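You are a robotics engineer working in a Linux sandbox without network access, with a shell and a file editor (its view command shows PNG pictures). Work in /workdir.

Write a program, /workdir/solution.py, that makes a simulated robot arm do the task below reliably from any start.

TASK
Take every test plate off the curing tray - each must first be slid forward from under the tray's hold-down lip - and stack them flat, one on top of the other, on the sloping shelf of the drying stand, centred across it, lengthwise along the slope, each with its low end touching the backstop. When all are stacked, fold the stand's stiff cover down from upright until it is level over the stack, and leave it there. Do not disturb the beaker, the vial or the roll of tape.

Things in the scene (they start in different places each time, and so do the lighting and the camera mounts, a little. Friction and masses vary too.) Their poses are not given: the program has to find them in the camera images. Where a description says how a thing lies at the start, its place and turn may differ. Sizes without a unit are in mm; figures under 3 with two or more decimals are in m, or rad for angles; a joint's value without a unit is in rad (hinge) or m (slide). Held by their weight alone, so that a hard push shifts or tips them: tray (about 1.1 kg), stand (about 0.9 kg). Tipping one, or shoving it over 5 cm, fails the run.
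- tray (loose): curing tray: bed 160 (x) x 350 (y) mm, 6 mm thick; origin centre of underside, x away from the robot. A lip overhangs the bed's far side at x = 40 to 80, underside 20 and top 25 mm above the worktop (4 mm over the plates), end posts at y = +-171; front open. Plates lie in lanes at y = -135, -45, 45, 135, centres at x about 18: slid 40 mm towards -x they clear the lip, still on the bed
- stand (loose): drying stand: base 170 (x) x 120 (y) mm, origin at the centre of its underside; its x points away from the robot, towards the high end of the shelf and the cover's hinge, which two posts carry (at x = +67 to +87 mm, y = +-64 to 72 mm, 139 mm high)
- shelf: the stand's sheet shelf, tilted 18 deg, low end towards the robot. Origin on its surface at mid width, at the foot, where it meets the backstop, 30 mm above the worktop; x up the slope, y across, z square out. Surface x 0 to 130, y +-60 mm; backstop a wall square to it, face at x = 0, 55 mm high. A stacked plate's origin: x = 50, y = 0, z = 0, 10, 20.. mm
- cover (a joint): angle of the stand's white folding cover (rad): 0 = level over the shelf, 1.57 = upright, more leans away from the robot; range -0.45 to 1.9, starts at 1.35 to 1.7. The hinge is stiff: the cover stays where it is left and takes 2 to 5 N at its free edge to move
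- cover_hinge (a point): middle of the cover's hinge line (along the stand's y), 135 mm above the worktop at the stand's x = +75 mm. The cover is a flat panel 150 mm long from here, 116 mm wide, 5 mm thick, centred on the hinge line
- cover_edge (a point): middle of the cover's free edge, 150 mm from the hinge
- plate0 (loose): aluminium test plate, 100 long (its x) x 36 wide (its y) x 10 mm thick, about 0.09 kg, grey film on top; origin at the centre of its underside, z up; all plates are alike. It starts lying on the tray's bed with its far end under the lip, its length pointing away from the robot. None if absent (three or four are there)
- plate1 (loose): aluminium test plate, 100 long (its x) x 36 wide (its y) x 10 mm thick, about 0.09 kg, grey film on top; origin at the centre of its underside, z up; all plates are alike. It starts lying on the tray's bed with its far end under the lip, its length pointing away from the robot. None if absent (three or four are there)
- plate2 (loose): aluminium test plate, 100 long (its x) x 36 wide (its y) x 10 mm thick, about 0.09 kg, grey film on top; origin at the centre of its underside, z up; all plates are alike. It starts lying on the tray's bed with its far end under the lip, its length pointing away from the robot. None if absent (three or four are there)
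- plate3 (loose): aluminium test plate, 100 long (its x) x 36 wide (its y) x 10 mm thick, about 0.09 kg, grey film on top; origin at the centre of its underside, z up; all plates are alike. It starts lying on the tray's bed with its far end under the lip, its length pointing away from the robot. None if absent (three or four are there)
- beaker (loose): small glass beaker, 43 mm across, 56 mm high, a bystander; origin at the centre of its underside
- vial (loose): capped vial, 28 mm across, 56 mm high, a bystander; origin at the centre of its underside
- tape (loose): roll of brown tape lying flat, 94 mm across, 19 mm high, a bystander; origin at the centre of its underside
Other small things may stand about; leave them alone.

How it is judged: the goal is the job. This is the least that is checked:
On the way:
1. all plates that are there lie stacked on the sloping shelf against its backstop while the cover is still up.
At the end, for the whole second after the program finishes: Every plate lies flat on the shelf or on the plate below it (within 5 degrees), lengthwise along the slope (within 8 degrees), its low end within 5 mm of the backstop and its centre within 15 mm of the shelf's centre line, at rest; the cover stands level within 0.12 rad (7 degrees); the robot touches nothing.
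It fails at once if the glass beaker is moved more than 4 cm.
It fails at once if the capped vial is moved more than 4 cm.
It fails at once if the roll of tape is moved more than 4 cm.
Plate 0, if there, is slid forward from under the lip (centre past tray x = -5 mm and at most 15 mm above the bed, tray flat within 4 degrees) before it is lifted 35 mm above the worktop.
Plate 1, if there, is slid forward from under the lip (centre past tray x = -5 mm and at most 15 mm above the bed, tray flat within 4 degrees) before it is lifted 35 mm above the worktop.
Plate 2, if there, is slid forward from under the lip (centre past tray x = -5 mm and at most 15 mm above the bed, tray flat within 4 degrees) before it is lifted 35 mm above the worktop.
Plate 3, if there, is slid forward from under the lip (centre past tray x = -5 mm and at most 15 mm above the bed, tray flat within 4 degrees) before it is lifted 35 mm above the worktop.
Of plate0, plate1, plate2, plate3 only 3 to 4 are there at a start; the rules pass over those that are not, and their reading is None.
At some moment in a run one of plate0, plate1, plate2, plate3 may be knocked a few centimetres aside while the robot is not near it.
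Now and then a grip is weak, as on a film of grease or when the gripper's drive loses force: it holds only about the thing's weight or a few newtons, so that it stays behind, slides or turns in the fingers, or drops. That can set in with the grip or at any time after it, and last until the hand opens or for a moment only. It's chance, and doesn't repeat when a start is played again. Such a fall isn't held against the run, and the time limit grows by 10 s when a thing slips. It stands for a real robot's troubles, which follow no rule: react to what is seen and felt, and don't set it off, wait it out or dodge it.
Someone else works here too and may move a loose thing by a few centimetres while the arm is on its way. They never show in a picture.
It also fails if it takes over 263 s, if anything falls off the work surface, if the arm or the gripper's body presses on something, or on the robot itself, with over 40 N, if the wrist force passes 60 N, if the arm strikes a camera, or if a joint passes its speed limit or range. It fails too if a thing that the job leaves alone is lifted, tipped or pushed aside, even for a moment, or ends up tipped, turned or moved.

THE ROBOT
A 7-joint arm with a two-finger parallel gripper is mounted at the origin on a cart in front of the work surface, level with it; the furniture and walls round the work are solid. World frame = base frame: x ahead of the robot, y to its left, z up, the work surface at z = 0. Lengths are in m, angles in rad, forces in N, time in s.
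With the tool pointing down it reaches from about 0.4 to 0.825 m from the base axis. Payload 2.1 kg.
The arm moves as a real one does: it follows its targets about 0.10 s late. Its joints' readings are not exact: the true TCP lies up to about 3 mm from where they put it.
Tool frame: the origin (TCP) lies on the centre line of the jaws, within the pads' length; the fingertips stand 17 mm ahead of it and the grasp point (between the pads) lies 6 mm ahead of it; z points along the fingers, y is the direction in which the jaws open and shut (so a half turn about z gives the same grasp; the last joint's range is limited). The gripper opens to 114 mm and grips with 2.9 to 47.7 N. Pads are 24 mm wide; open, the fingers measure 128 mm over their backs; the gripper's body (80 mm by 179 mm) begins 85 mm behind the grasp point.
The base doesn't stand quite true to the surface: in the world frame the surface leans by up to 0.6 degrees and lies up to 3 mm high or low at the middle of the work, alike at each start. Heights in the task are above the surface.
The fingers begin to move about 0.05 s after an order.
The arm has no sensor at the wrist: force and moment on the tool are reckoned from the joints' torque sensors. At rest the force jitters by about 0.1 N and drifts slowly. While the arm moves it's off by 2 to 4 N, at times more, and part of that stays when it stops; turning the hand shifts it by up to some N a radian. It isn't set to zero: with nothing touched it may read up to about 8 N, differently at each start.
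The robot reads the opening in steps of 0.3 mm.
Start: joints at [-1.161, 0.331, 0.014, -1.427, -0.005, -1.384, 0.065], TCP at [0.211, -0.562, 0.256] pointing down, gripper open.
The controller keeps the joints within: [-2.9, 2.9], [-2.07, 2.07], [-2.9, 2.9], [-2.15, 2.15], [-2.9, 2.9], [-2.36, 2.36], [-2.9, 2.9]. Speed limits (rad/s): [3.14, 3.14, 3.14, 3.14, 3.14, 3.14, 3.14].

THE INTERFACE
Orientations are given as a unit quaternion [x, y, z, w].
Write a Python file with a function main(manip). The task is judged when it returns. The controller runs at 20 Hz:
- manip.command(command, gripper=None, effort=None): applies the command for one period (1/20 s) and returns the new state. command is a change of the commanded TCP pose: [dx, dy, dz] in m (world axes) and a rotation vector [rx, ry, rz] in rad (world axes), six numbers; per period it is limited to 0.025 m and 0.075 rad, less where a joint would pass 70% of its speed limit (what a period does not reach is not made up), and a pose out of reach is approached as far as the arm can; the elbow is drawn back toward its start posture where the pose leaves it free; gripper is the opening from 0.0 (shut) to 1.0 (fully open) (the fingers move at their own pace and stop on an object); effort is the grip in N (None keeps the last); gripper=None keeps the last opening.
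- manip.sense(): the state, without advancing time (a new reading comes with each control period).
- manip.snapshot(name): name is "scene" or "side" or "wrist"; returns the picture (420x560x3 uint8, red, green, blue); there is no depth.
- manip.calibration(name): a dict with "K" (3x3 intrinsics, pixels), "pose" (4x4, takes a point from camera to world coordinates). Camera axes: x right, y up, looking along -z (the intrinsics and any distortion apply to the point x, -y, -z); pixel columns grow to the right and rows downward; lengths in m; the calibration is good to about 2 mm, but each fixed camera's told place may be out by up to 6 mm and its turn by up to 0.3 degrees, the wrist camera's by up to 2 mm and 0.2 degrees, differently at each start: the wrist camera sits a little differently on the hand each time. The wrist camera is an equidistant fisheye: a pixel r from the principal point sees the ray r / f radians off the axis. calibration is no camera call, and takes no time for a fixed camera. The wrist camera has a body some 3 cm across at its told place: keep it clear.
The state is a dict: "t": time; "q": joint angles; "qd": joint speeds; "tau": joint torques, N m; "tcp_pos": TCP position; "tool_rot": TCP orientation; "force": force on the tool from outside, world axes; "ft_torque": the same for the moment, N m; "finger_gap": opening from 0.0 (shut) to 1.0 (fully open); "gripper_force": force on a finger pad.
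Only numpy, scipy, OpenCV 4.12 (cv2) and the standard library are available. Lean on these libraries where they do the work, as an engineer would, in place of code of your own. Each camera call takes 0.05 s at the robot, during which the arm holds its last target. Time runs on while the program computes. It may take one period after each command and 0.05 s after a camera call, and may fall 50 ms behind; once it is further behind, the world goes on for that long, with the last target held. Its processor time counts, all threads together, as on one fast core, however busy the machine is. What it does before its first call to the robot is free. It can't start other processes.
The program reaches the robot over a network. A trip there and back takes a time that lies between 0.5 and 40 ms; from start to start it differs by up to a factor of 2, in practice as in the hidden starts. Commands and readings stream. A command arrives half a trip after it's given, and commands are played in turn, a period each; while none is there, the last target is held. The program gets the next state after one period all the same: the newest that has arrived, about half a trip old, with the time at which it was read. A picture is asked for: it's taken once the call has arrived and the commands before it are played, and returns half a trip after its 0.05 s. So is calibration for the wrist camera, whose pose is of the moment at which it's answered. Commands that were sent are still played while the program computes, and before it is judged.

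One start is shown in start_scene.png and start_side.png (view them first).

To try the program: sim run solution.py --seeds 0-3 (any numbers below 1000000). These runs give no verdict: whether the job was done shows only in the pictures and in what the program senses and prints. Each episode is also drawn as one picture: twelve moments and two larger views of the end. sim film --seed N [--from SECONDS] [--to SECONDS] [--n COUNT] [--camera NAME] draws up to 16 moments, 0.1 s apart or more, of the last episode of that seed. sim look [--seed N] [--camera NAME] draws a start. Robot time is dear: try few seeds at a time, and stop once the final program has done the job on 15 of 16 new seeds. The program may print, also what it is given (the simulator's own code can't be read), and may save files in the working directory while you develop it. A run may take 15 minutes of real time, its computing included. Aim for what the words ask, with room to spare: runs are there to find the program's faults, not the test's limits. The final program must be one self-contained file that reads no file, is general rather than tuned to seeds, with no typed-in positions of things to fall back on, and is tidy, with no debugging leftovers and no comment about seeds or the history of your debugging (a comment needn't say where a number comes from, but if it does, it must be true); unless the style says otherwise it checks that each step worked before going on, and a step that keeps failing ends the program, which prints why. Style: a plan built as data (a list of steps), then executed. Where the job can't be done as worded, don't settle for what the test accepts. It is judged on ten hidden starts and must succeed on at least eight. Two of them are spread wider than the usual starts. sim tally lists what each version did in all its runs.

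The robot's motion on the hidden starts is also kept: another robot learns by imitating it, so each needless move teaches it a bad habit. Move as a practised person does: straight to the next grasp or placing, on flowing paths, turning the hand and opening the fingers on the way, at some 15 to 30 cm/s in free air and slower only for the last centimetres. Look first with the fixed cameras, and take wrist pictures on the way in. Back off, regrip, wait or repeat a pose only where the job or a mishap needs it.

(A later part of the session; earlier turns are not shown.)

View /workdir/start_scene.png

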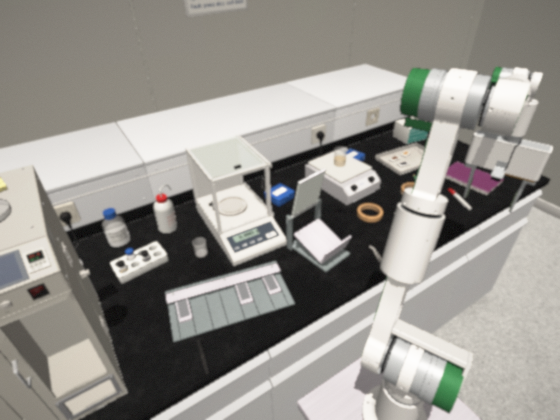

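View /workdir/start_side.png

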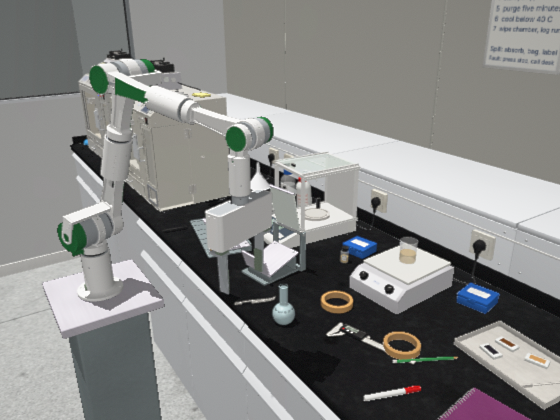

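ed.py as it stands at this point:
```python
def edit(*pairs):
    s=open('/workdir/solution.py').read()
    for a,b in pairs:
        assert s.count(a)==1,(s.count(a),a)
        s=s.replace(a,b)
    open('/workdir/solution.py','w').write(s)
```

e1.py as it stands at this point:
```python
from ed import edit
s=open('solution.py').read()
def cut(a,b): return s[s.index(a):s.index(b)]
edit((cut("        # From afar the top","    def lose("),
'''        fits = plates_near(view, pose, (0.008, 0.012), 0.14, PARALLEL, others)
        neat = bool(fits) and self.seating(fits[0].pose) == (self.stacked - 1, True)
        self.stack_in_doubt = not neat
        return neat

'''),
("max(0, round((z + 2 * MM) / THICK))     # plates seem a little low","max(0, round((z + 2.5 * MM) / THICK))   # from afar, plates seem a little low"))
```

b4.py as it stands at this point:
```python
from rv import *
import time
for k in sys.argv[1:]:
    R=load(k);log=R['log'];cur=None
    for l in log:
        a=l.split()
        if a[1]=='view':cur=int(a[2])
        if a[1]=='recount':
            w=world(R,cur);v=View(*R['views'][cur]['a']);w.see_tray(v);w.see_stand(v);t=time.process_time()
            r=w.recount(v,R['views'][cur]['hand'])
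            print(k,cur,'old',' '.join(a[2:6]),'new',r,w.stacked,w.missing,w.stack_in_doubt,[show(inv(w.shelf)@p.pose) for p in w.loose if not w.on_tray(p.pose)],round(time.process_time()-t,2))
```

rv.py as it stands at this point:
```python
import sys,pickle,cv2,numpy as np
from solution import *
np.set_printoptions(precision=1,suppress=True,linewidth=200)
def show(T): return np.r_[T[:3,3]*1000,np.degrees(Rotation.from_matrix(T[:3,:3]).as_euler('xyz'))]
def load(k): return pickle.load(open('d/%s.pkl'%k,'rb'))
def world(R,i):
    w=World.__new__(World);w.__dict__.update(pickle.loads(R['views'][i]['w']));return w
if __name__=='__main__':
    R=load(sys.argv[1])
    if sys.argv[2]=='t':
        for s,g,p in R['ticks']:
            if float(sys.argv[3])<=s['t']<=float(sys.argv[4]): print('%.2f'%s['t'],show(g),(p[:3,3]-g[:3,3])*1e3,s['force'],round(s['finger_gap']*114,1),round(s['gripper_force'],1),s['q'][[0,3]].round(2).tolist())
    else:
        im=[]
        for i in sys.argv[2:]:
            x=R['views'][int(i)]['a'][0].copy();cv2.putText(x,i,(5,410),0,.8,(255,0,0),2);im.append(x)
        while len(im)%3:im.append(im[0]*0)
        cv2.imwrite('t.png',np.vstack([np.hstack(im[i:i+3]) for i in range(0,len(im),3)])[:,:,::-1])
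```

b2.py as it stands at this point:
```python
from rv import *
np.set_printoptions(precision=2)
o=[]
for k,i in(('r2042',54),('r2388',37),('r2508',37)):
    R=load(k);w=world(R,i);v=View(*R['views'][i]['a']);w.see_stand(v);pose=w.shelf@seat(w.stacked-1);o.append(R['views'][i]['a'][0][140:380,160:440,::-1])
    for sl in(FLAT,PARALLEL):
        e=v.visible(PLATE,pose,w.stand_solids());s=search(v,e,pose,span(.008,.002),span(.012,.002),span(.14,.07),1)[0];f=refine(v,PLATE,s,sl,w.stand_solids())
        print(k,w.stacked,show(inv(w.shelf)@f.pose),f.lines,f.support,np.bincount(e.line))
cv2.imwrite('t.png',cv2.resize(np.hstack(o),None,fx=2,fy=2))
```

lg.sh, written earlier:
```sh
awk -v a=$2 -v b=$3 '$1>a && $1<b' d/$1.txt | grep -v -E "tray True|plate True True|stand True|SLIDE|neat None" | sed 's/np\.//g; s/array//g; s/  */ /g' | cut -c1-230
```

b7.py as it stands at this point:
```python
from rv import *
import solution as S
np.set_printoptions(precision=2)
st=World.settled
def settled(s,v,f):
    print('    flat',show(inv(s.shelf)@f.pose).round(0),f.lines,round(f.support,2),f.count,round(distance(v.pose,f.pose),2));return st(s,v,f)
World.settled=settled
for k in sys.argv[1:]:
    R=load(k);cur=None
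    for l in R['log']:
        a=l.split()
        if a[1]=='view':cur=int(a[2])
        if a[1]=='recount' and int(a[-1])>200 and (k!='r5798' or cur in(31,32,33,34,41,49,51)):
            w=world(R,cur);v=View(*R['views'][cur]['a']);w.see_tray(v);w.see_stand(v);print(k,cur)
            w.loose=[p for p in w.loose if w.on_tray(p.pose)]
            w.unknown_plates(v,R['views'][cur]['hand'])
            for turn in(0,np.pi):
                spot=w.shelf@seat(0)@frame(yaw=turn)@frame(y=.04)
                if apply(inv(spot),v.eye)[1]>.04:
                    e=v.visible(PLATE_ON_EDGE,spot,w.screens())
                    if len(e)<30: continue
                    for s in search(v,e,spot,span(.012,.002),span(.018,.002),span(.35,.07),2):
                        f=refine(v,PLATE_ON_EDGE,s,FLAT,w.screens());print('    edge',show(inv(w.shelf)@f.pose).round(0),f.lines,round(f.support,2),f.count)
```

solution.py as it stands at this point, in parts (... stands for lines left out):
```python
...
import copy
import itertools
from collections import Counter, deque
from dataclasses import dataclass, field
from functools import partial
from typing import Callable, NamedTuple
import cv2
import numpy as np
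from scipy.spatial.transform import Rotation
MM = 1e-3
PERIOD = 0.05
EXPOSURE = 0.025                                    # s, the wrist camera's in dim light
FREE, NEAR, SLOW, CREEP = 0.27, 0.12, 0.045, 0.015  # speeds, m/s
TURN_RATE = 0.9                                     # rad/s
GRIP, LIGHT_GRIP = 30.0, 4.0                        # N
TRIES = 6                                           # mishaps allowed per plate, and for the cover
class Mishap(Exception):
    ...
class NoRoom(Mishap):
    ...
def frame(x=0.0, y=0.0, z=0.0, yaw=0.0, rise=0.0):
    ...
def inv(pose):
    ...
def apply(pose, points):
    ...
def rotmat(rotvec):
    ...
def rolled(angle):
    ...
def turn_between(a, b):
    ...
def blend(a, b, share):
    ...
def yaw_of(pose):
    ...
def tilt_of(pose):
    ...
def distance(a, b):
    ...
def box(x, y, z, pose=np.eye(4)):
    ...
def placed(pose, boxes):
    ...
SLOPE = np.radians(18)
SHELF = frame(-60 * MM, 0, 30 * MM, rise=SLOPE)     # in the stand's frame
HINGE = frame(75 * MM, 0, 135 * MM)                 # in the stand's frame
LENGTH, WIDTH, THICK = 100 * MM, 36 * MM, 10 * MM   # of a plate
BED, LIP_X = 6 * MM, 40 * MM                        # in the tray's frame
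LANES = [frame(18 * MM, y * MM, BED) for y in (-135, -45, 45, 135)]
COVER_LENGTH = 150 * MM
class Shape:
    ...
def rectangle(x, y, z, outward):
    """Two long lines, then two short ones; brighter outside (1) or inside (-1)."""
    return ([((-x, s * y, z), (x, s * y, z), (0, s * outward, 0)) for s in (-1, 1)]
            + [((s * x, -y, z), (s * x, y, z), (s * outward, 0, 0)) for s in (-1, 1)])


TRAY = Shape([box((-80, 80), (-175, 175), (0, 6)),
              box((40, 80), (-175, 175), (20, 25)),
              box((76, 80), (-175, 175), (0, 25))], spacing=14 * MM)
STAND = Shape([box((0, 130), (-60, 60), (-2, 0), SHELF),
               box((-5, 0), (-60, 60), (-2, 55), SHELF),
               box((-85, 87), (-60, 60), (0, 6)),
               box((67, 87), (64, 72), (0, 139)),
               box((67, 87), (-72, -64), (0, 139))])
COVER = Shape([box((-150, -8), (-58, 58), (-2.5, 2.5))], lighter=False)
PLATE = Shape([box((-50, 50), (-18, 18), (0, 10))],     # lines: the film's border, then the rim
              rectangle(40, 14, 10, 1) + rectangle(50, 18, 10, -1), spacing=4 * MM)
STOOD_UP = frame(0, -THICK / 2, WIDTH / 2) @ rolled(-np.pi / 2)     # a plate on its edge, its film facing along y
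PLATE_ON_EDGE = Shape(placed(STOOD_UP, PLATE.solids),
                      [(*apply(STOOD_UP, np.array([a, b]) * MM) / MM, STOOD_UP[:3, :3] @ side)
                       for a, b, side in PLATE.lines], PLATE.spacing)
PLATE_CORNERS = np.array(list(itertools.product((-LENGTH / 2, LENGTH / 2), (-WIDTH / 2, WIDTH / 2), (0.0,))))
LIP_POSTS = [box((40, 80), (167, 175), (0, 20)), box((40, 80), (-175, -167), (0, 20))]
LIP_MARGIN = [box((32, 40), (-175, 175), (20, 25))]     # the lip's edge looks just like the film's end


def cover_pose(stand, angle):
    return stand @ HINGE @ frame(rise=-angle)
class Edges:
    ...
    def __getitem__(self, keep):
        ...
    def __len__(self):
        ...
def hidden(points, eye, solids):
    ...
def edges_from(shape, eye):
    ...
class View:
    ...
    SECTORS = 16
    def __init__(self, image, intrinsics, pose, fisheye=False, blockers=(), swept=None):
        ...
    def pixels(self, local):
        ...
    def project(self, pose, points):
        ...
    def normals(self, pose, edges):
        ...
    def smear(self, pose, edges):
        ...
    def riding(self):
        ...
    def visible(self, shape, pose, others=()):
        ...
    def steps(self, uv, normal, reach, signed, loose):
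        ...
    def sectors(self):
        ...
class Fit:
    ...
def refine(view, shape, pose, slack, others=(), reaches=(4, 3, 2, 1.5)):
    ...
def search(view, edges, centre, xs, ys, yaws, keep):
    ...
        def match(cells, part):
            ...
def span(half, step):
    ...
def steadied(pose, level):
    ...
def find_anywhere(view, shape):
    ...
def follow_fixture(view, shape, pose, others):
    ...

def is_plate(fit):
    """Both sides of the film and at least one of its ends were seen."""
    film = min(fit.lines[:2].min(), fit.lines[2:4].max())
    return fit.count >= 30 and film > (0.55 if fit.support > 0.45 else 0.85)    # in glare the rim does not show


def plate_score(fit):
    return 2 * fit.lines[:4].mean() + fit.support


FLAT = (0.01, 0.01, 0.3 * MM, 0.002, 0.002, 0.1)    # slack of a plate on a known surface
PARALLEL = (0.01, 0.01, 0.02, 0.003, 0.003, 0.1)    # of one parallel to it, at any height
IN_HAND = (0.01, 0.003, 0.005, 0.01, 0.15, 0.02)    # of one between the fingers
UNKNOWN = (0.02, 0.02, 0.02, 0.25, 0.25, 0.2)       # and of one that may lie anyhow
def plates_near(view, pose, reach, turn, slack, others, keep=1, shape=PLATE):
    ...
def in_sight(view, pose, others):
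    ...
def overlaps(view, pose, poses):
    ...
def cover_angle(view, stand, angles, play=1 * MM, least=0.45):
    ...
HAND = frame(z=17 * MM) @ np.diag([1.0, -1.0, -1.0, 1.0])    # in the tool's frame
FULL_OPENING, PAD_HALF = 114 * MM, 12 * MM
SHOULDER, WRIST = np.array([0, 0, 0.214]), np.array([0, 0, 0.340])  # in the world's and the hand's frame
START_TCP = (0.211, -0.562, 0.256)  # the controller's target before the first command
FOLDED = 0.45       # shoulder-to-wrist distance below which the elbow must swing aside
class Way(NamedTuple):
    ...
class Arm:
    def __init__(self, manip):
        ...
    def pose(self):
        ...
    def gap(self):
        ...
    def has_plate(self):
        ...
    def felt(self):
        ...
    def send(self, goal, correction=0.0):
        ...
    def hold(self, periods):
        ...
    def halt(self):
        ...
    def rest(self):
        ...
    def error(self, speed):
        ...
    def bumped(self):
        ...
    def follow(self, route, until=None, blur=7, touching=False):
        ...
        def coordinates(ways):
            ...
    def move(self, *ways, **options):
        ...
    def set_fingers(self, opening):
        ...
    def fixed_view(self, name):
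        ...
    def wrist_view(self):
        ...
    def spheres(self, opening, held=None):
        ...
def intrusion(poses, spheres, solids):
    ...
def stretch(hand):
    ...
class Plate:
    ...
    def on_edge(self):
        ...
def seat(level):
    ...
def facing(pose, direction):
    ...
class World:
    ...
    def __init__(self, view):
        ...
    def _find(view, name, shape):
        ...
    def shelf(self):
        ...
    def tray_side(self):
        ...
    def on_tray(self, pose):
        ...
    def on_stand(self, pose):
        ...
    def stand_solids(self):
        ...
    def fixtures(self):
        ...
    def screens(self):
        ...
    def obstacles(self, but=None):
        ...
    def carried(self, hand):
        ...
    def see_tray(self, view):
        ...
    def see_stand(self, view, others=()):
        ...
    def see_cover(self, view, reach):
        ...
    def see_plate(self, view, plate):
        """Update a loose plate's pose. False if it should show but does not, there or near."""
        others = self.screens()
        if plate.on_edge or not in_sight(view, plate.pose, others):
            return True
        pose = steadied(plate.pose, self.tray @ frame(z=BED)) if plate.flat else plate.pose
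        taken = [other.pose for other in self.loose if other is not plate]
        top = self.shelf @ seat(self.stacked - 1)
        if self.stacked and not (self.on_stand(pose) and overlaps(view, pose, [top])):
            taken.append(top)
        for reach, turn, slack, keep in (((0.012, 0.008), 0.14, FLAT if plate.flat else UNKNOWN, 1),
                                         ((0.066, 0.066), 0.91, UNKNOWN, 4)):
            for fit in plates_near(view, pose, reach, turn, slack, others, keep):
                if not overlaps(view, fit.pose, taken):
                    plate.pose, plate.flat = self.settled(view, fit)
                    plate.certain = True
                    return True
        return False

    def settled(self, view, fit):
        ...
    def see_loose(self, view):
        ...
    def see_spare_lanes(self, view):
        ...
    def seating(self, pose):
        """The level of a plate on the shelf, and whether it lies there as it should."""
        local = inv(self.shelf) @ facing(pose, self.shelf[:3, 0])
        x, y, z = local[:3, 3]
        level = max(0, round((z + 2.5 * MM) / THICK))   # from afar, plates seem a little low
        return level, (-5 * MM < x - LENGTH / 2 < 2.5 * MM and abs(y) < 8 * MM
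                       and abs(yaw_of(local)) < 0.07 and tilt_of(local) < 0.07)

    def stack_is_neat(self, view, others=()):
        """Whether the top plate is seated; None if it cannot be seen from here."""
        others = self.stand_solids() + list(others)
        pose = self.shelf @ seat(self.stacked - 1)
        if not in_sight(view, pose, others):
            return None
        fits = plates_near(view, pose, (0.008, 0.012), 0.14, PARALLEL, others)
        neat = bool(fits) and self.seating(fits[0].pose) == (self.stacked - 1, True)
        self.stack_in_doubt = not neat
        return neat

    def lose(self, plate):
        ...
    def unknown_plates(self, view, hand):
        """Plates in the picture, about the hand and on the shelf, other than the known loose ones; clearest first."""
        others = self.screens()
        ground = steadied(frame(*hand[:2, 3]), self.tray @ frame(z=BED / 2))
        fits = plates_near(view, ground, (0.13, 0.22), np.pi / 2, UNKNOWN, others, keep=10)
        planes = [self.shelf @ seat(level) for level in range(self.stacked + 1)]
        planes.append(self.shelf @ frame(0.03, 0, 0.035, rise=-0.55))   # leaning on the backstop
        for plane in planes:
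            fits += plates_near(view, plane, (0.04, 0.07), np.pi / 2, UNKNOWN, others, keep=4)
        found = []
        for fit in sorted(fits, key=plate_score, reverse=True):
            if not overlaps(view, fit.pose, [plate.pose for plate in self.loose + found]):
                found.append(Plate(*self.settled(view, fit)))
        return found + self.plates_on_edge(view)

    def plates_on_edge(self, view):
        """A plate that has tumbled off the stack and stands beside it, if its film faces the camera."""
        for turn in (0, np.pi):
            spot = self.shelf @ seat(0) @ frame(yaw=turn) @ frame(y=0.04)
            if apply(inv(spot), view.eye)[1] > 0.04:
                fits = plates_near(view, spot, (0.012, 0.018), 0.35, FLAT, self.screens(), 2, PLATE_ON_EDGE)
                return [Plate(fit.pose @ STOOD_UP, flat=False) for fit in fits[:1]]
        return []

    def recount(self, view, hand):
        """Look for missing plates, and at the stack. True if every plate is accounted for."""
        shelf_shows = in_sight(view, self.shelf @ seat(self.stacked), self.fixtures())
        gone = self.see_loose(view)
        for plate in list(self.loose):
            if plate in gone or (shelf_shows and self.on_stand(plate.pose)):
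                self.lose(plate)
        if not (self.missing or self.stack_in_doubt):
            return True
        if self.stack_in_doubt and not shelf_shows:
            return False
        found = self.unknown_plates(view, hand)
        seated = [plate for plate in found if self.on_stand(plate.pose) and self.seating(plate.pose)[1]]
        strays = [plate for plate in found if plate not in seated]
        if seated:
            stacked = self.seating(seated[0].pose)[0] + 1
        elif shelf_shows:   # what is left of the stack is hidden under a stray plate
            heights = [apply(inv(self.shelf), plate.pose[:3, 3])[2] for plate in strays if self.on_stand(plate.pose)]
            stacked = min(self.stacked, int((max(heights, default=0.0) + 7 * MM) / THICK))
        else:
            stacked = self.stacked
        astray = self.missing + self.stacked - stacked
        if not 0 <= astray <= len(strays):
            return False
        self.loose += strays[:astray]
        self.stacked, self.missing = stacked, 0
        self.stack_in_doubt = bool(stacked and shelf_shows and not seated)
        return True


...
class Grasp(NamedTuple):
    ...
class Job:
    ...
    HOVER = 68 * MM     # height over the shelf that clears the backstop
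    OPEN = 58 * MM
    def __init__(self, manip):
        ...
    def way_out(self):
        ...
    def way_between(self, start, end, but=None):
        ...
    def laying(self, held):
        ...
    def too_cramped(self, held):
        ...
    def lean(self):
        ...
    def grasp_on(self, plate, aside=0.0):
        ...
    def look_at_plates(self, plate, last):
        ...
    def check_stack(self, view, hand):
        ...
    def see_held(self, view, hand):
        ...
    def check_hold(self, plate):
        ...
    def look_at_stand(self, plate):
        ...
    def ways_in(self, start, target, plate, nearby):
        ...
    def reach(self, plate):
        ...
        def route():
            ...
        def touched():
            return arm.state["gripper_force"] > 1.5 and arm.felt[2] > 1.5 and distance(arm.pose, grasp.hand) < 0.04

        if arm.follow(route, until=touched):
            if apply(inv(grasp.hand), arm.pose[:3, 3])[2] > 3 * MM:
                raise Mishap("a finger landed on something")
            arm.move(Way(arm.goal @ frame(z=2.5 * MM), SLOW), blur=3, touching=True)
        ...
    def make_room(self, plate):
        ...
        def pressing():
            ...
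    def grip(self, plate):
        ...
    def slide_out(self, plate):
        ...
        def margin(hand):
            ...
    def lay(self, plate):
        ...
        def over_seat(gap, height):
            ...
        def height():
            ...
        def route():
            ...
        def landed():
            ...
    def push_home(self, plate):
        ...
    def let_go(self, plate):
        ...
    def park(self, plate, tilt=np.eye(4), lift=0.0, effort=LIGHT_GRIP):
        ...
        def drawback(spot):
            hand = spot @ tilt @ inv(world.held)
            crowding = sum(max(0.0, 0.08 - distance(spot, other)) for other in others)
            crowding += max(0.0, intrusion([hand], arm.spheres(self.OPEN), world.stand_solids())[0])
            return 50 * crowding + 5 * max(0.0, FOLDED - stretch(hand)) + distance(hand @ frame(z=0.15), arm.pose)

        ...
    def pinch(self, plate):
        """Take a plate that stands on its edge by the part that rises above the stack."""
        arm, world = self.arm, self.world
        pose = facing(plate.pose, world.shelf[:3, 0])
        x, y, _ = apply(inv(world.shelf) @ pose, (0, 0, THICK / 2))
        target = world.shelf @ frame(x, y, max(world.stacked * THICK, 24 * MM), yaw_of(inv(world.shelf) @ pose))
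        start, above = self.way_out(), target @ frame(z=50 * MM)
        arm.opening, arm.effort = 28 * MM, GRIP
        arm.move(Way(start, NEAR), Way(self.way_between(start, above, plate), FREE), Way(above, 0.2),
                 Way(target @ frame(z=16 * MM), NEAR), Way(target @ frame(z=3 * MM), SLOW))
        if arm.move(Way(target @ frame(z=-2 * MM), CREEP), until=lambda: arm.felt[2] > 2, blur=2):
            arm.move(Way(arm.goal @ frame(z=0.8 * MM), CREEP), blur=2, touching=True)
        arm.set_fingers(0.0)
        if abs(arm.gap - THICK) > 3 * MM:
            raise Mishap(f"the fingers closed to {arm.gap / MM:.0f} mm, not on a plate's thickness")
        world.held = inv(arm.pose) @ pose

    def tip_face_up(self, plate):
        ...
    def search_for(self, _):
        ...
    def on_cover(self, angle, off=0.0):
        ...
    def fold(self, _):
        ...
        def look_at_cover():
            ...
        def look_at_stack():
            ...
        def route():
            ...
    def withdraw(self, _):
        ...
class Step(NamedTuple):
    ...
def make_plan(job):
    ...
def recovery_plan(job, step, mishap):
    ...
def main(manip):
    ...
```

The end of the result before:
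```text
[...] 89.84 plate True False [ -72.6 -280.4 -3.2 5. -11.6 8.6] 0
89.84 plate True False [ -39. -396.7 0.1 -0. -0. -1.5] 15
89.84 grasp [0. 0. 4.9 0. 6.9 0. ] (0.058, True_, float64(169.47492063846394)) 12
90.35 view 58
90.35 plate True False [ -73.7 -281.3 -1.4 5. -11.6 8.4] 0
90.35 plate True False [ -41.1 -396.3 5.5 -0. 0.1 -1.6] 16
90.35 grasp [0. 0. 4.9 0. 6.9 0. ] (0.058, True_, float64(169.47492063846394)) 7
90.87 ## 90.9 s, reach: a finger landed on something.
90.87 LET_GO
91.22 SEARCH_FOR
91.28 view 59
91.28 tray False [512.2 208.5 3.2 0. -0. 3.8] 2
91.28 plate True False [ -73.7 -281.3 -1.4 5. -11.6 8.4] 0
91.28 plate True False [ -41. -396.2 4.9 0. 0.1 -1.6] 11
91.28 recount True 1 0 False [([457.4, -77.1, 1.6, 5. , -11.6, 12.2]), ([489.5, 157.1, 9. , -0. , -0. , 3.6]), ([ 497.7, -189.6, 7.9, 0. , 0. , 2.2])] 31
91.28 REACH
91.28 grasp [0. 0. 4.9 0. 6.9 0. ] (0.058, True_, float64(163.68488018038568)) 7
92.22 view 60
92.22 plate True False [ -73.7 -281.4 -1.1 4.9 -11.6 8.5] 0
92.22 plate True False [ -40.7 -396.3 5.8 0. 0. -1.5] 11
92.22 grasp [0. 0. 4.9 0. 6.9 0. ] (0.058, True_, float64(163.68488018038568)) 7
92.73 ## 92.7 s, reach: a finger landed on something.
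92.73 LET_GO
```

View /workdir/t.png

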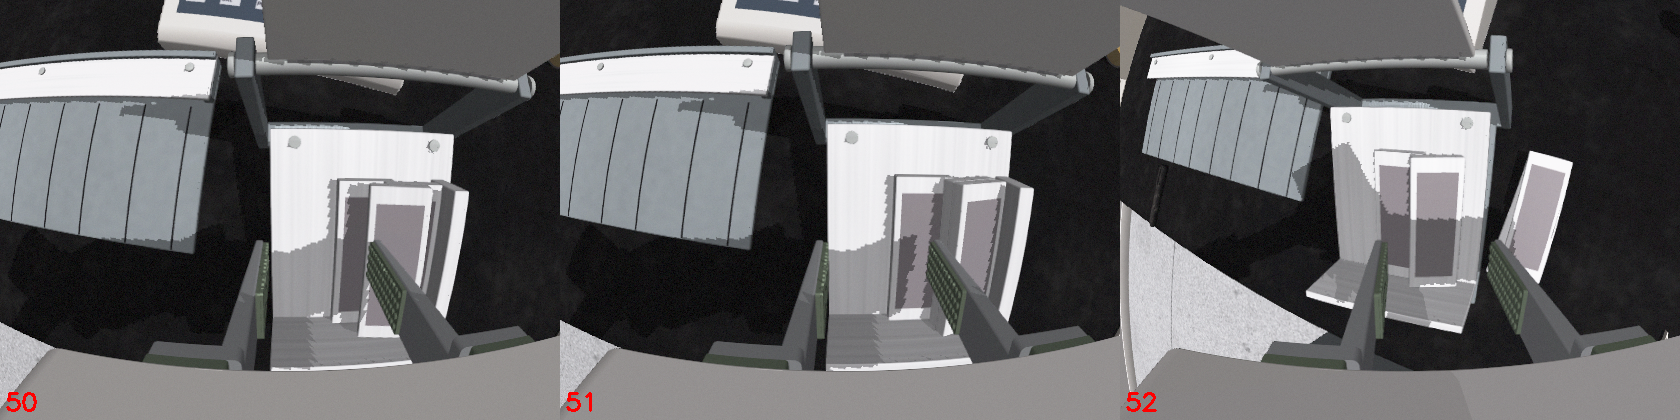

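```bash
cd /workdir && cat > e1.py <<'E'
from ed import edit
s=open('solution.py').read()
def cut(a,b): return s[s.index(a):s.index(b)]
edit(
('''STOOD_UP[:3, :3] @ side)
                       for a, b, side in PLATE.lines], PLATE.spacing)
''','''STOOD_UP[:3, :3] @ side)
                       for a, b, side in rectangle(50, 18, 10, 1)[:2] + PLATE.lines[2:4]],
                      PLATE.spacing)    # lines: the borders of its shaded face, then the film's ends
'''),
('''def plate_score(fit):''','''def is_surely_plate(fit):
    """The better evidence asked of a plate that is found where none was expected."""
    return fit.lines[:4].min() > 0.9 or (fit.support > 0.68 and fit.lines[2:4].max() > 0.85)


def plate_score(fit):'''),
('for fit in sorted(fits, key=plate_score, reverse=True):','for fit in sorted(filter(is_surely_plate, fits), key=plate_score, reverse=True):'),
('''            if apply(inv(spot), view.eye)[1] > 0.04:
                fits = plates_near(view, spot, (0.012, 0.018), 0.35, FLAT, self.screens(), 2, PLATE_ON_EDGE)
                return [Plate(fit.pose @ STOOD_UP, flat=False) for fit in fits[:1]]
''','''            if 0.04 < apply(inv(spot), view.eye)[1] < 0.12:
                fits = plates_near(view, spot, (0.006, 0.018), 0.35, FLAT, self.screens(), 2, PLATE_ON_EDGE)
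                return [Plate(fit.pose @ STOOD_UP, flat=False) for fit in filter(is_surely_plate, fits)][:1]
'''),
('''        if plate.on_edge or not in_sight(view, plate.pose, others):
            return True''','''        if not in_sight(view, plate.pose, others):
            return True'''),
('if plate in gone or (shelf_shows','if plate in gone or plate.on_edge or (shelf_shows'),
('''        neat = bool(fits) and self.seating(fits[0].pose) == (self.stacked - 1, True)
''','''        neat = bool(fits) and self.seating(self.ranged(view, fits[0].pose)) == (self.stacked - 1, True)
'''),
('''    def stack_is_neat(''','''    def ranged(self, view, pose):
        """A stacked plate's pose; from afar its range is unsure, and is taken to put it against the backstop."""
        x, ray = apply(inv(self.shelf), pose[:3, 3])[0], view.eye - pose[:3, 3]
        along = ray @ self.shelf[:3, 0]
        if np.linalg.norm(ray) < 0.36 or abs(along) < 0.12:
            return pose
        return frame(*ray * (LENGTH / 2 - x) / along) @ pose

    def stack_is_neat('''),
('''        if arm.move(Way(target @ frame(z=-2 * MM), CREEP), until=lambda: arm.felt[2] > 2, blur=2):
            arm.move(Way(arm.goal @ frame(z=0.8 * MM), CREEP), blur=2, touching=True)
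        arm.set_fingers(0.0)
        if abs(arm.gap - THICK) > 3 * MM:
''','''        if arm.move(Way(target @ frame(z=-4 * MM), CREEP), until=lambda: arm.felt[2] > 2, blur=2):
            arm.move(Way(arm.goal @ frame(z=1.2 * MM), CREEP), blur=2, touching=True)   # a fingertip is on the stack
        arm.set_fingers(0.0)
        if abs(arm.gap - THICK) > 3 * MM:
            arm.move(Way(above, NEAR))
'''),
('''> 3 * MM:
                raise Mishap("a finger landed''','''> 3 * MM:
                if not plate.flat:
                    self.world.lose(plate)
                raise Mishap("a finger landed'''),
)
E
python3 e1.py; awk 'length>120{print FNR": "length}' solution.py; sed -i 's/span(.012,.002),span(.018/span(.006,.002),span(.018/; s/if apply(inv(spot),v.eye)\[1\]>.04/if .12>apply(inv(spot),v.eye)[1]>.04/' b7.py; python3 b7.py r5798 r2388 r2290| grep -E "^r|edge"; python3 b4.py r5798 | cut -c1-150 | head -12; cat > b2.py <<'E'
from rv import *
for k,I in(('r5798',(27,28,29,30)),('r5731',(27,28)),('r5661',(27,28)),('r5378',(27,28)),('r5397',(19,20)),('r2388',(37,)),('r2508',(37,)),('r3093',(29,)),('r2534',(49,)),('r1802',(25,))):
  R=load(k)
  for i in I:
    w=world(R,i);v=View(*R['views'][i]['a']);w.see_stand(v);pose=w.shelf@seat(w.stacked-1)
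    f=plates_near(v,pose,(.008,.012),.14,PARALLEL,w.stand_solids())[0]
    print(k,i,show(inv(pose)@f.pose)[:3],show(inv(pose)@w.ranged(v,f.pose))[:3],w.stack_is_neat(v))
E
python3 b2.py
```

```text
r5798 31
r5798 32
    edge [ 46.  22.  -0.  -0.  -0. -10.] [0.25 0.26 0.27 0.23] 0.25 61
    edge [44. 60. -0. -0. -0. -0.] [0.88 0.   0.   0.  ] 0.35 62
r5798 33
    edge [  50.  -35.   -0.   -0.   -0. -180.] [1.   1.   1.   0.98] 1.0 62
    edge [  46.  -21.   -0.   -0.   -0. -161.] [0.17 0.13 0.14 0.83] 0.21 62
r5798 41
r5798 49
r5798 51
r2388 17
r2388 18
r2388 19
r2388 20
    edge [ 51.  54.   0.   0.   0. -16.] [0.13 0.24 0.13 0.67] 0.22 62
    edge [51. 23. -0.  0.  0.  0.] [1.   0.03 0.44 0.79] 0.52 60
r2388 23
r2290 11
r2290 12
r2290 29
r2290 33
r2290 34
r5798 4 old True 0 0 False new True 0 0 False [] 0.04
r5798 30 old False 4 0 True new False 4 0 True [] 0.97
r5798 31 old False 4 0 True new False 4 0 True [] 0.99
r5798 32 old False 4 0 True new False 4 0 True [] 0.98
r5798 33 old True 3 0 False new True 3 0 False [array([  50.3,  -29.7,   18. ,  -90. ,   -0. , -179.8])] 1.04
r5798 36 old False 3 1 False new False 3 1 False [] 1.06
r5798 37 old False 3 1 False new False 3 1 False [] 0.95
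r5798 38 old False 3 1 False new False 3 1 False [] 0.97
r5798 39 old False 3 1 False new False 3 1 False [] 1.0
r5798 40 old False 3 1 False new False 3 1 False [] 1.01
r5798 41 old True 3 0 False new False 3 1 False [] 0.98
r5798 44 old False 3 1 False new False 3 1 False [] 1.1
r5798 27 [-1.1 -0.6 -3. ] [ 0.  -0.5 -0.5] True
r5798 28 [ -1.4  -0.8 -12.6] [  0.   -0.7 -10. ] False
r5798 29 [ -1.1  -1.2 -14.5] [  0.   -1.1 -12.6] False
r5798 30 [ -2.9  -1.3 -16.5] [  0.   -1.  -11.6] False
r5731 27 [-0.9 -0.8 -2.5] [ 0.  -0.7 -0.3] True
r5731 28 [ -0.7  -0.7 -11.4] [ -0.   -0.6 -10.1] False
r5661 27 [-0.9 -1.  -2.7] [ 0.  -0.9 -0.5] True
r5661 28 [ -2.3   0.1 -14.7] [ -0.    0.3 -10.4] False
r5378 27 [ -3.4  -1.1 -10.3] [ 0.  -0.8 -2.8] True
r5378 28 [ 0.6 -1.5 -0.6] [ 0.  -1.5 -1.9] True
r5397 19 [-3.   0.6 -7.3] [0.  1.  1.6] True
r5397 20 [-1.8  0.6 -4.3] [0.  0.8 0.8] True
r2388 37 [ -1.2  -0.7 -14.2] [ -1.2  -0.7 -14.2] False
r2508 37 [-1.5  0.8 -4.7] [ 0.   1.  -0.5] True
r3093 29 [-1.3 -0.8 -3.7] [ 0.  -0.6 -0.2] True
r2534 49 [-1.  -1.9 -3.1] [-0.  -1.7 -0.4] True
r1802 25 [-1.1  1.2 -4.4] [-1.1  1.2 -4.4] True
```

```bash
cd /workdir && sim run dev.py --seeds 1070; k=$(ls -t d/*.txt | head -1 | sed 's/d.//;s/.txt//'); sh lg.sh $k 36 100 | cut -c1-160
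```

```text
seed 1070: ran (64.89 s, 6.03 s of it while the program computed)
  peaks (forces smoothed over 0.04 s; joint_speed as a share of its limit): {'wrist_N': 11.24, 'joint_speed': 0.81}; upsets: ['plate3 knocked at 36.1 s']
  printed:
    6.1 s, slide_out: the plate needs a better grip to be laid.
    36.7 s, fold: the stack has been disturbed.
    Done: 4 plates stacked, cover at 0.01 rad.
    r5991
seed 1070 drawn, picture: /workdir/pics/film_48_1070.png
1 run
36.09 view 27
36.09 cover True 1.563 11
36.46 view 28
36.46 seating (2, True_) [50. 0.4 20.2 0. 0. 0. ]
36.46 neat False 8
36.73 view 29
36.73 seating (2, True_) [50. 0.4 17.3 0. 0. 0. ]
36.73 neat False 8
36.73 ## 36.7 s, fold: the stack has been disturbed.
36.73 LET_GO
37.08 SEARCH_FOR
37.14 view 30
37.14 seating (2, True_) [47.3 0.5 14.7 2.1 0.6 -0.2]
37.14 seating (2, True_) [47.3 0.1 14.1 0. -0. -0.2]
37.14 seating (2, True_) [47.3 0.1 14.1 0. -0. -0.2]
37.14 recount False 4 0 True [] 959
39.43 view 31
39.43 seating (2, True_) [49.7 0.4 16.9 0. 0. -0.2]
39.43 seating (2, True_) [49.7 0.4 16.6 0. 0. -0.1]
39.43 seating (2, True_) [49.7 0.4 16.6 0. 0. -0.1]
39.43 recount False 4 0 True [] 1135
42.22 view 32
42.22 seating (2, True_) [49.6 0.6 18.8 1. 0.5 -0.4]
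42.22 seating (2, True_) [49.6 0.3 18.3 0. 0. -0.2]
42.22 seating (2, True_) [49.6 0.3 18.3 0. 0. -0.2]
42.22 recount False 4 0 True [] 1095
45.93 view 33
45.93 seating (2, True_) [50.2 0.7 18.9 0. -0. 0.1]
45.93 seating (2, True_) [50.2 0.7 18.9 0. -0. 0.1]
45.93 seating (2, False_) [ 50.4 -28.6 18. -90. -0. -179.8]
45.93 seating (2, True_) [50.2 0.7 18.9 0. -0. 0.1]
45.93 recount True 3 0 False [([ 469.3, -121.9, 61.5, -90.1, 18.1, -169.5])] 1111
45.93 PINCH
49.41 TIP_FACE_UP
53.06 LET_GO
53.51 REACH
53.51 grasp [-32. -0. 4.9 -0. 6.9 -0. ] (0.058, False_, 32) 7
54.48 view 34
54.48 grasp [-32. 0. 4.9 0. 6.9 0. ] (0.058, False_, 32) 11
55.27 GRIP
55.62 gripped [32.7 0. -0.3 0. -7. 0. ]
55.62 LAY
56.53 view 35
56.53 held [32.5 -1.3 -1.2 -0.1 -6.9 0.4] 11
56.53 seating (2, True_) [50.6 -7.9 19.5 0. 0. -2.3]
56.53 neat True 7
57.01 view 36
57.01 held [32.1 -1.5 -2.9 -0. -5.8 0.2] 9
57.86 landed [52.1 -0.9 28.5 -0.1 -0. -0.2] [-2.1 0.1 6.8]
57.86 PUSH_HOME
58.58 view 37
58.58 seating (3, True_) [49.7 0.2 28.1 0. 0. -0.1]
58.58 neat True 8
58.58 FOLD
59.69 view 38
59.69 cover True 1.563 11
60.05 view 39
60.05 seating (3, True_) [50. 0.4 30.1 0. 0. -0. ]
60.05 neat True 4
62.60 WITHDRAW
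63.52 view 40
63.52 cover True 0.008 19
63.52 ## Done: 4 plates stacked, cover at 0.01 rad.
```

```bash
cd /workdir && python3 - <<'E'
from rv import *
R=load('r5991');w=world(R,34)
for s,g,p in R['ticks']:
    if 48.3<s['t']<49.8: print('%.2f'%s['t'],show(inv(w.shelf)@p)[:3],show(inv(w.shelf)@g)[2].round(1),s['force'],round(s['finger_gap']*114,1),round(s['gripper_force'],1))
print([(round(s['t'],2),s['qd']) for s,g,p in R['ticks'] if np.abs(s['qd']).max()>2.0])
E
sim film --seed 1070 --from 48.5 --to 58.8 --n 12 --camera wrist; python3 rv.py r5991 34 37 39
```

View /workdir/t.png

```text
48.31 [ 50.3 -32.4  36.3] 34.0 [ 0.7  2.3 -0.1] 28.1 0.0
48.36 [ 50.1 -32.7  34.6] 33.3 [1.5 3.2 0.6] 28.1 0.0
48.41 [ 49.9 -32.9  33.4] 33.1 [1.5 3.1 0.6] 28.1 0.0
48.46 [ 49.9 -33.1  32.7] 33.0 [1.3 2.8 0.2] 28.1 0.0
48.51 [ 49.9 -33.2  32.4] 32.6 [ 1.2  3.2 -0.1] 28.1 0.0
48.56 [ 50.  -33.3  32.2] 31.9 [ 1.5  3.  -0.9] 28.1 0.0
48.61 [ 50.1 -33.4  31.9] 31.1 [ 2.2  2.7 -1. ] 28.1 0.0
48.66 [ 50.1 -33.4  31.3] 30.4 [ 1.8  2.6 -1.5] 28.1 0.0
48.71 [ 50.1 -33.4  30.6] 29.6 [ 1.8  1.7 -1.6] 28.1 0.0
48.76 [ 50.2 -33.4  29.9] 28.9 [ 0.4  2.2 -1. ] 28.1 0.0
48.81 [ 50.2 -33.4  29.2] 28.1 [-0.5  2.8 -1.5] 28.1 0.0
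48.86 [ 50.2 -33.4  28.4] 27.4 [-1.2  3.  -1.4] 28.1 0.0
48.91 [ 50.2 -33.5  28.1] 26.6 [-4.1  3.1  7. ] 28.1 4.5
48.96 [ 50.1 -33.9  28. ] 28.1 [-4.3  3.8 11. ] 28.1 6.2
49.01 [ 50.  -34.5  28. ] 28.5 [-1.7  4.6  8.4] 28.1 5.0
49.06 [ 50.  -34.5  28.1] 29.1 [-1.5  4.7  8.2] 28.1 4.8
49.11 [ 50.  -34.3  28.1] 29.3 [-1.8  4.7  7.6] 28.1 4.6
49.16 [ 50.1 -33.7  28.1] 29.3 [-1.9  4.8  7.2] 28.1 4.2
49.21 [ 50.  -33.   28.1] 29.3 [-0.3  4.3  7.2] 25.8 4.1
49.26 [ 50. -33.  28.] 29.3 [1.  4.3 4.2] 20.7 2.4
49.31 [ 49.8 -33.1  27.9] 29.3 [1.5 3.5 1.9] 14.4 1.2
49.36 [ 49.6 -33.3  27.9] 29.3 [1.8 3.7 0.6] 9.8 30.2
49.41 [ 49.6 -33.3  27.9] 29.3 [1.6 3.6 0.6] 9.8 30.4
49.46 [ 49.6 -33.3  27.9] 29.5 [1.9 4.  0.6] 9.8 30.5
49.51 [ 49.6 -33.3  28. ] 30.5 [2.  4.  0.5] 9.8 30.3
49.56 [ 49.6 -33.   28.4] 32.8 [ 4.   4.  -0.5] 9.8 30.0
49.61 [ 49.6 -33.   29.6] 36.5 [ 5.3  4.5 -1.6] 9.8 30.0
49.66 [ 49.6 -33.4  31.9] 41.5 [ 5.9  4.6 -3.8] 9.8 30.0
49.71 [ 49.6 -33.8  35.8] 47.3 [ 4.5  6.3 -3. ] 9.8 30.0
49.76 [ 49.6 -33.5  40.9] 53.3 [ 3.6  2.7 -4.3] 9.8 30.0
[(45.22, array([-0.5,  1. , -0.6,  0.3,  1.6, -0.1, -2. ])), (45.27, array([-1.2,  1. ,  0. ,  0.3,  1.6, -0.2, -2.1])), (50.36, array([ 1.6, -0.2, -0.4, -0.1, -1.2,  0. ,  2.1])), (50.41, array([ 1.6, -0.1, -0.3, -0.1, -1.3, -0.1,  2. ])), (50.46, array([ 1.5,  0. , -0.2, -0. , -1.3, -0.2,  2.1])), (50.51, array([ 1.5,  0.3, -0.2,  0. , -1.1, -0.3,  2. ]))]
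picture: /workdir/pics/part_4_1070.png
```

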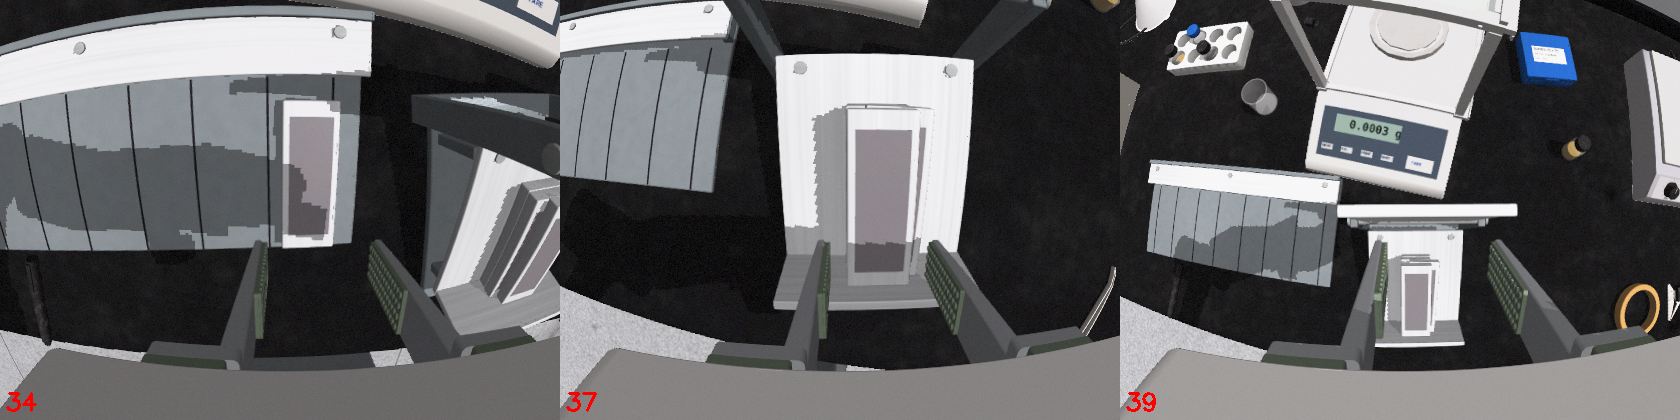

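```bash
cd /workdir && cat > e1.py <<'E'
from ed import edit
edit(
('''        if arm.move(Way(target @ frame(z=-4 * MM), CREEP), until=lambda: arm.felt[2] > 2, blur=2):
            arm.move(Way(arm.goal @ frame(z=1.2 * MM), CREEP), blur=2, touching=True)   # a fingertip is on the stack
''','''        arm.move(Way(target @ frame(z=-4 * MM), CREEP), until=lambda: arm.state["gripper_force"] > 1, blur=2)
        for _ in range(15):     # a fingertip left on the stack would drag its top plate
            if arm.state["gripper_force"] < 0.3:
                break
            arm.send(arm.goal @ frame(z=0.4 * MM))
'''),
('intrusion([hand], arm.spheres(self.OPEN), world.stand_solids())[0])\n            return 50','intrusion([hand, spot], arm.spheres(self.OPEN), world.stand_solids()).max())\n            return 50'),
)
E
python3 e1.py; awk 'length>120{print FNR": "length}' solution.py; sim run dev.py --seeds 1070; k=$(ls -t d/*.txt | head -1 | sed 's/d.//;s/.txt//'); sh lg.sh $k 45 100 | cut -c1-160; sed -n '1,25p;1085,1175p' solution.py
```

```text
seed 1070: ran (126.91 s, 34.76 s of it while the program computed)
  peaks (forces smoothed over 0.04 s; joint_speed as a share of its limit): {'wrist_N': 10.38, 'joint_speed': 0.74}; upsets: ['plate3 knocked at 36.4 s']
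  printed:
    6.1 s, slide_out: the plate needs a better grip to be laid.
    37.0 s, fold: the stack has been disturbed.
    52.8 s, search_for: a plate cannot be found with its film showing.
    67.5 s, search_for: a plate cannot be found with its film showing.
    81.8 s, search_for: a plate cannot be found with its film showing.
    96.1 s, search_for: a plate cannot be found with its film showing.
    110.6 s, search_for: a plate cannot be found with its film showing.
    125.4 s, search_for: a plate cannot be found with its film showing.
    Stopped with 4 plates stacked: the next step keeps failing.
    r6079
seed 1070 drawn, picture: /workdir/pics/film_49_1070.png
1 run
46.24 view 33
46.24 seating (2, True_) [50.3 0.2 18.9 0. -0. -0.1]
46.24 seating (2, True_) [50.3 0.3 18.8 0. -0. -0.1]
46.24 seating (2, True_) [50.3 0.3 18.8 0. -0. -0.1]
46.24 recount False 4 0 True [] 1043
48.47 view 34
48.47 seating (2, False_) [49.6 0.4 18. 5.2 2.4 -0. ]
48.47 seating (2, True_) [49.9 -0.5 17.9 0. 0. 0. ]
48.47 seating (2, True_) [49.9 -0.5 17.9 0. 0. 0. ]
48.47 recount False 4 0 True [] 975
50.45 view 35
50.45 seating (2, True_) [49.2 -1.1 16.2 0. -0. -0.4]
50.45 seating (2, True_) [49.2 -0.9 16.6 0. 0. -0.4]
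50.45 seating (2, True_) [49.2 -0.9 16.6 0. 0. -0.4]
50.45 recount False 4 0 True [] 978
52.83 view 36
52.83 recount False 4 0 True [] 4
52.83 ## 52.8 s, search_for: a plate cannot be found with its film showing.
52.83 LET_GO
53.23 SEARCH_FOR
53.29 view 37
53.29 recount False 4 0 True [] 0
55.02 view 38
55.02 seating (2, True_) [49.7 -0.2 16.3 1.7 2.4 -0.2]
55.02 seating (2, True_) [49.9 -0.4 17.2 0. 0. -0.2]
55.02 seating (2, True_) [49.9 -0.4 17.2 0. 0. -0.2]
55.02 recount False 4 0 True [] 947
57.51 view 39
57.51 seating (2, True_) [49.6 -0.4 18.4 0. 0. -0.3]
57.51 seating (2, True_) [49.6 -0.5 18.3 0. 0. -0.3]
57.51 seating (2, True_) [49.6 -0.5 18.3 0. 0. -0.3]
57.51 recount False 4 0 True [] 919
61.02 view 40
61.02 seating (2, True_) [50.1 0.4 18.1 -0. -0. -0. ]
61.02 seating (2, True_) [50. 0.4 18. -0. -0. 0. ]
61.02 seating (2, True_) [50. 0.4 18. -0. -0. 0. ]
61.02 recount False 4 0 True [] 1039
63.22 view 41
63.22 seating (2, True_) [49.6 -0.2 17.5 2.4 1.8 -0.2]
63.22 seating (2, True_) [49.9 -0.5 18.4 0. 0. -0.1]
63.22 seating (2, True_) [49.9 -0.5 18.4 0. 0. -0.1]
63.22 recount False 4 0 True [] 947
65.22 view 42
65.22 seating (2, True_) [49.8 -0.4 17.9 0.8 -0.5 -0.2]
65.22 seating (2, True_) [49.5 -1. 16.8 0. 0. -0.4]
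65.22 seating (2, True_) [49.5 -1. 16.8 0. 0. -0.4]
65.22 recount False 4 0 True [] 947
67.46 view 43
67.46 recount False 4 0 True [] 0
67.46 ## 67.5 s, search_for: a plate cannot be found with its film showing.
67.46 LET_GO
67.87 SEARCH_FOR
67.93 view 44
67.93 recount False 4 0 True [] 0
69.66 view 45
69.66 seating (2, True_) [49.9 0.1 17.5 3.6 0.8 -0.2]
69.66 seating (2, True_) [50. -0.5 17.6 0. 0. -0.1]
69.66 seating (2, True_) [50. -0.5 17.6 0. 0. -0.1]
69.66 recount False 4 0 True [] 943
72.12 view 46
72.12 seating (2, True_) [49.6 -0.7 17.7 0. -0. -0.2]
72.12 seating (2, True_) [49.7 -0.6 18. 0. 0. -0.2]
72.12 seating (2, True_) [49.7 -0.6 18. 0. 0. -0.2]
72.12 recount False 4 0 True [] 972
75.59 view 47
75.59 seating (2, True_) [50. 0.4 18.3 0. -0. -0. ]
75.59 seating (2, True_) [50. 0.4 18.3 0. -0. -0. ]
75.59 seating (2, True_) [50. 0.4 18.3 0. -0. -0. ]
75.59 recount False 4 0 True [] 851
77.52 view 48
77.52 seating (2, True_) [49.4 -0.1 16.7 3. 2. -0. ]
77.52 seating (2, True_) [49.7 -0.5 17.4 0. 0. 0.1]
77.52 seating (2, True_) [49.7 -0.5 17.4 0. 0. 0.1]
77.52 recount False 4 0 True [] 959
79.52 view 49
79.52 seating (2, True_) [49.4 -0.7 17. 0.7 -0.4 -0.1]
79.52 seating (2, True_) [49.2 -1.2 16.1 0. 0. -0.3]
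79.52 seating (2, True_) [49.2 -1.2 16.1 0. 0. -0.3]
79.52 recount False 4 0 True [] 977
81.81 view 50
81.81 recount False 4 0 True [] 0
81.81 ## 81.8 s, search_for: a plate cannot be found with its film showing.
81.81 LET_GO
82.21 SEARCH_FOR
82.27 view 51
82.27 recount False 4 0 True [] 3
83.99 view 52
83.99 seating (2, True_) [49.8 -0.2 16.7 1.9 1.9 -0.2]
83.99 seating (2, True_) [50. -0.5 17.5 0. 0. -0.1]
83.99 seating (2, True_) [50. -0.5 17.5 0. 0. -0.1]
83.99 recount False 4 0 True [] 931
86.43 view 53
86.43 seating (2, True_) [49.7 -0.6 17.9 0. -0. -0.3]
86.43 seating (2, True_) [49.6 -0.5 18.1 0. 0. -0.3]
86.43 seating (2, True_) [49.6 -0.5 18.1 0. 0. -0.3]
86.43 recount False 4 0 True [] 927
89.86 view 54
89.86 seating (2, True_) [50.3 0.4 18.3 0. -0. 0. ]
89.86 seating (2, True_) [50.3 0.4 18.3 0. -0. 0. ]
89.86 seating (2, True_) [50.3 0.4 18.3 0. -0. 0. ]
89.86 recount False 4 0 True [] 926
91.83 view 55
91.83 seating (2, False_) [49.8 0.1 17.5 3.8 1.3 0. ]
91.83 seating (2, True_) [49.9 -0.6 17.8 0. 0. 0. ]
91.83 seating (2, True_) [49.9 -0.6 17.8 0. 0. 0. ]
91.83 recount False 4 0 True [] 923
93.76 view 56
93.76 seating (2, True_) [49.2 -1.2 16.2 0. -0. -0.4]
93.76 seating (2, True_) [49.2 -0.9 16.8 0. 0. -0.4]
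93.76 seating (2, True_) [49.2 -0.9 16.8 0. 0. -0.4]
93.76 recount False 4 0 True [] 991
96.08 view 57
96.08 recount False 4 0 True [] 4
96.08 ## 96.1 s, search_for: a plate cannot be found with its film showing.
96.08 LET_GO
96.48 SEARCH_FOR
96.54 view 58
96.54 recount False 4 0 True [] 0
98.26 view 59
98.26 seating (2, True_) [49.8 -0.2 16.5 1.5 2.1 -0.1]
98.26 seating (2, True_) [50. -0.5 17.2 0. 0. -0.1]
98.26 seating (2, True_) [50. -0.5 17.2 0. 0. -0.1]
98.26 recount False 4 0 True [] 935
"""Stack the test plates from the curing tray on the drying stand, then fold its cover level.

Things are found by fitting their known edges to pictures: roughly with the scene camera,
then finely with the wrist camera on each way in. The job is a list of steps. Each step checks
its result; after a mishap the plates are looked for again and the list is rebuilt.
"""
import copy
import itertools
from collections import Counter, deque
from dataclasses import dataclass, field
from functools import partial
from typing import Callable, NamedTuple

import cv2
import numpy as np
from scipy.spatial.transform import Rotation

MM = 1e-3
PERIOD = 0.05
EXPOSURE = 0.025                                    # s, the wrist camera's in dim light
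FREE, NEAR, SLOW, CREEP = 0.27, 0.12, 0.045, 0.015  # speeds, m/s
TURN_RATE = 0.9                                     # rad/s
GRIP, LIGHT_GRIP = 30.0, 4.0                        # N
TRIES = 6                                           # mishaps allowed per plate, and for the cover

            arm.opening = grasp.opening
            return self.ways_in(start, grasp.hand @ frame(z=25 * MM * grasp.blocked), plate, nearby)

        def touched():
            return arm.state["gripper_force"] > 1.5 and arm.felt[2] > 1.5 and distance(arm.pose, grasp.hand) < 0.04

        if arm.follow(route, until=touched):
            if apply(inv(grasp.hand), arm.pose[:3, 3])[2] > 3 * MM:
                if not plate.flat:
                    self.world.lose(plate)
                raise Mishap("a finger landed on something")
            arm.move(Way(arm.goal @ frame(z=2.5 * MM), SLOW), blur=3, touching=True)
        if grasp.blocked:
            raise NoRoom("there is no room for a finger beside the plate")

    def make_room(self, plate):
        """Press the fingertips on a hemmed-in plate and draw it away from its neighbour."""
        arm, world = self.arm, self.world
        obstacles = world.obstacles(plate)
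        pose = facing(plate.pose, plate.pose[:3, 3] * (1, 1, 0))
        side = min((-1, 1), key=lambda side: sum(self.grasp_on(plate, side * d * MM).cost for d in (8, 15)))
        backs = [pose @ frame(x, 0, THICK) for x in (0, -0.01, -0.02, 0.02)]
        top = backs[np.argmin(np.maximum(intrusion(backs, arm.spheres(0), obstacles), 0))]
        arm.opening = 0.0
        arm.move(Way(top @ frame(z=20 * MM), NEAR), Way(top @ frame(z=5 * MM), SLOW))
        unloaded = np.mean(list(arm.forces)[-6:], axis=0)

        def pressing():
            return (arm.state["force"] - unloaded) @ top[:3, 2]

        if not arm.move(Way(top @ frame(z=-5 * MM), CREEP), until=lambda: pressing() > 4, blur=2):
            raise Mishap("the fingertips did not meet the plate")
        for _ in range(20):
            arm.send(arm.goal @ frame(0, side * 0.75 * MM, np.clip(pressing() - 8, -8, 8) * 0.03 * MM))
        arm.hold(2)
        arm.move(Way(arm.goal @ frame(-15 * MM, 0, 35 * MM), NEAR, opening=self.OPEN))

    def grip(self, plate):
        arm = self.arm
        arm.effort = GRIP
        arm.set_fingers(0.0)
        if not arm.has_plate:
            raise Mishap(f"the fingers closed to {arm.gap / MM:.0f} mm, not on a plate's width")
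        local = inv(arm.pose) @ facing(plate.pose, arm.pose[:3, 0])
        self.world.held = frame(local[0, 3], 0, local[2, 3], rise=np.arcsin(local[2, 0]))

    def slide_out(self, plate):
        """Draw the plate along the bed until it is clear of the lip."""
        arm, world = self.arm, self.world

        def margin(hand):
            local = inv(world.tray) @ hand @ world.held
            return min(LIP_X - apply(local, PLATE_CORNERS)[:, 0].max(), -10 * MM - local[0, 3])

        under_lip = world.on_tray(plate.pose) and apply(inv(world.tray), plate.pose[:3, 3])[2] < BED + THICK / 2
        if under_lip and margin(arm.pose) < 8 * MM:
            # Close beside the stand's post only a cramped grip fits, so the plate is also drawn away from it.
            cramped = self.too_cramped(world.held)
            shift = world.tray[:3, :3] @ (margin(arm.pose) - 12 * MM, 20 * MM * world.tray_side * cramped, 0.5 * MM)
            arm.move(Way(frame(*shift) @ arm.goal, 0.09), blur=5, touching=True)
            view, hand = arm.wrist_view()
            slid = self.see_held(view, hand)
            plate.pose = hand @ world.held
            if slid > 7 * MM or margin(hand) < 2 * MM:
                raise Mishap("the plate stayed behind on the bed")
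            if cramped:
                raise Mishap("the plate needs a better grip to be laid")
        self.carrying = True

    def lay(self, plate):
        """Carry the plate over the backstop and lower it on to the stack."""
        arm, world = self.arm, self.world
        self.check_hold(plate)
        start, look = self.way_out(), partial(self.look_at_stand, plate)
        from_shelf, unseen_stack, risen = world.on_stand(plate.pose), world.stack_in_doubt, False

        def over_seat(gap, height):
            return world.shelf @ frame(gap, 0, height) @ seat(world.stacked) @ inv(world.held)

        def height():
            return (inv(world.shelf @ seat(world.stacked)) @ arm.pose @ world.held)[2, 3]

        def route():
            hover = over_seat(6 * MM, self.HOVER - world.stacked * THICK)
            if not from_shelf:
                across = [Way(self.way_between(start, hover, plate), FREE, look)]
            elif unseen_stack:      # the plate hides the stack from straight above
                across = [Way(hover @ frame(y=0.12 * world.tray_side), 0.2, look)]
            else:
                across = []
            return [Way(start, 0.15), *across, Way(hover, 0.22, look),
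```

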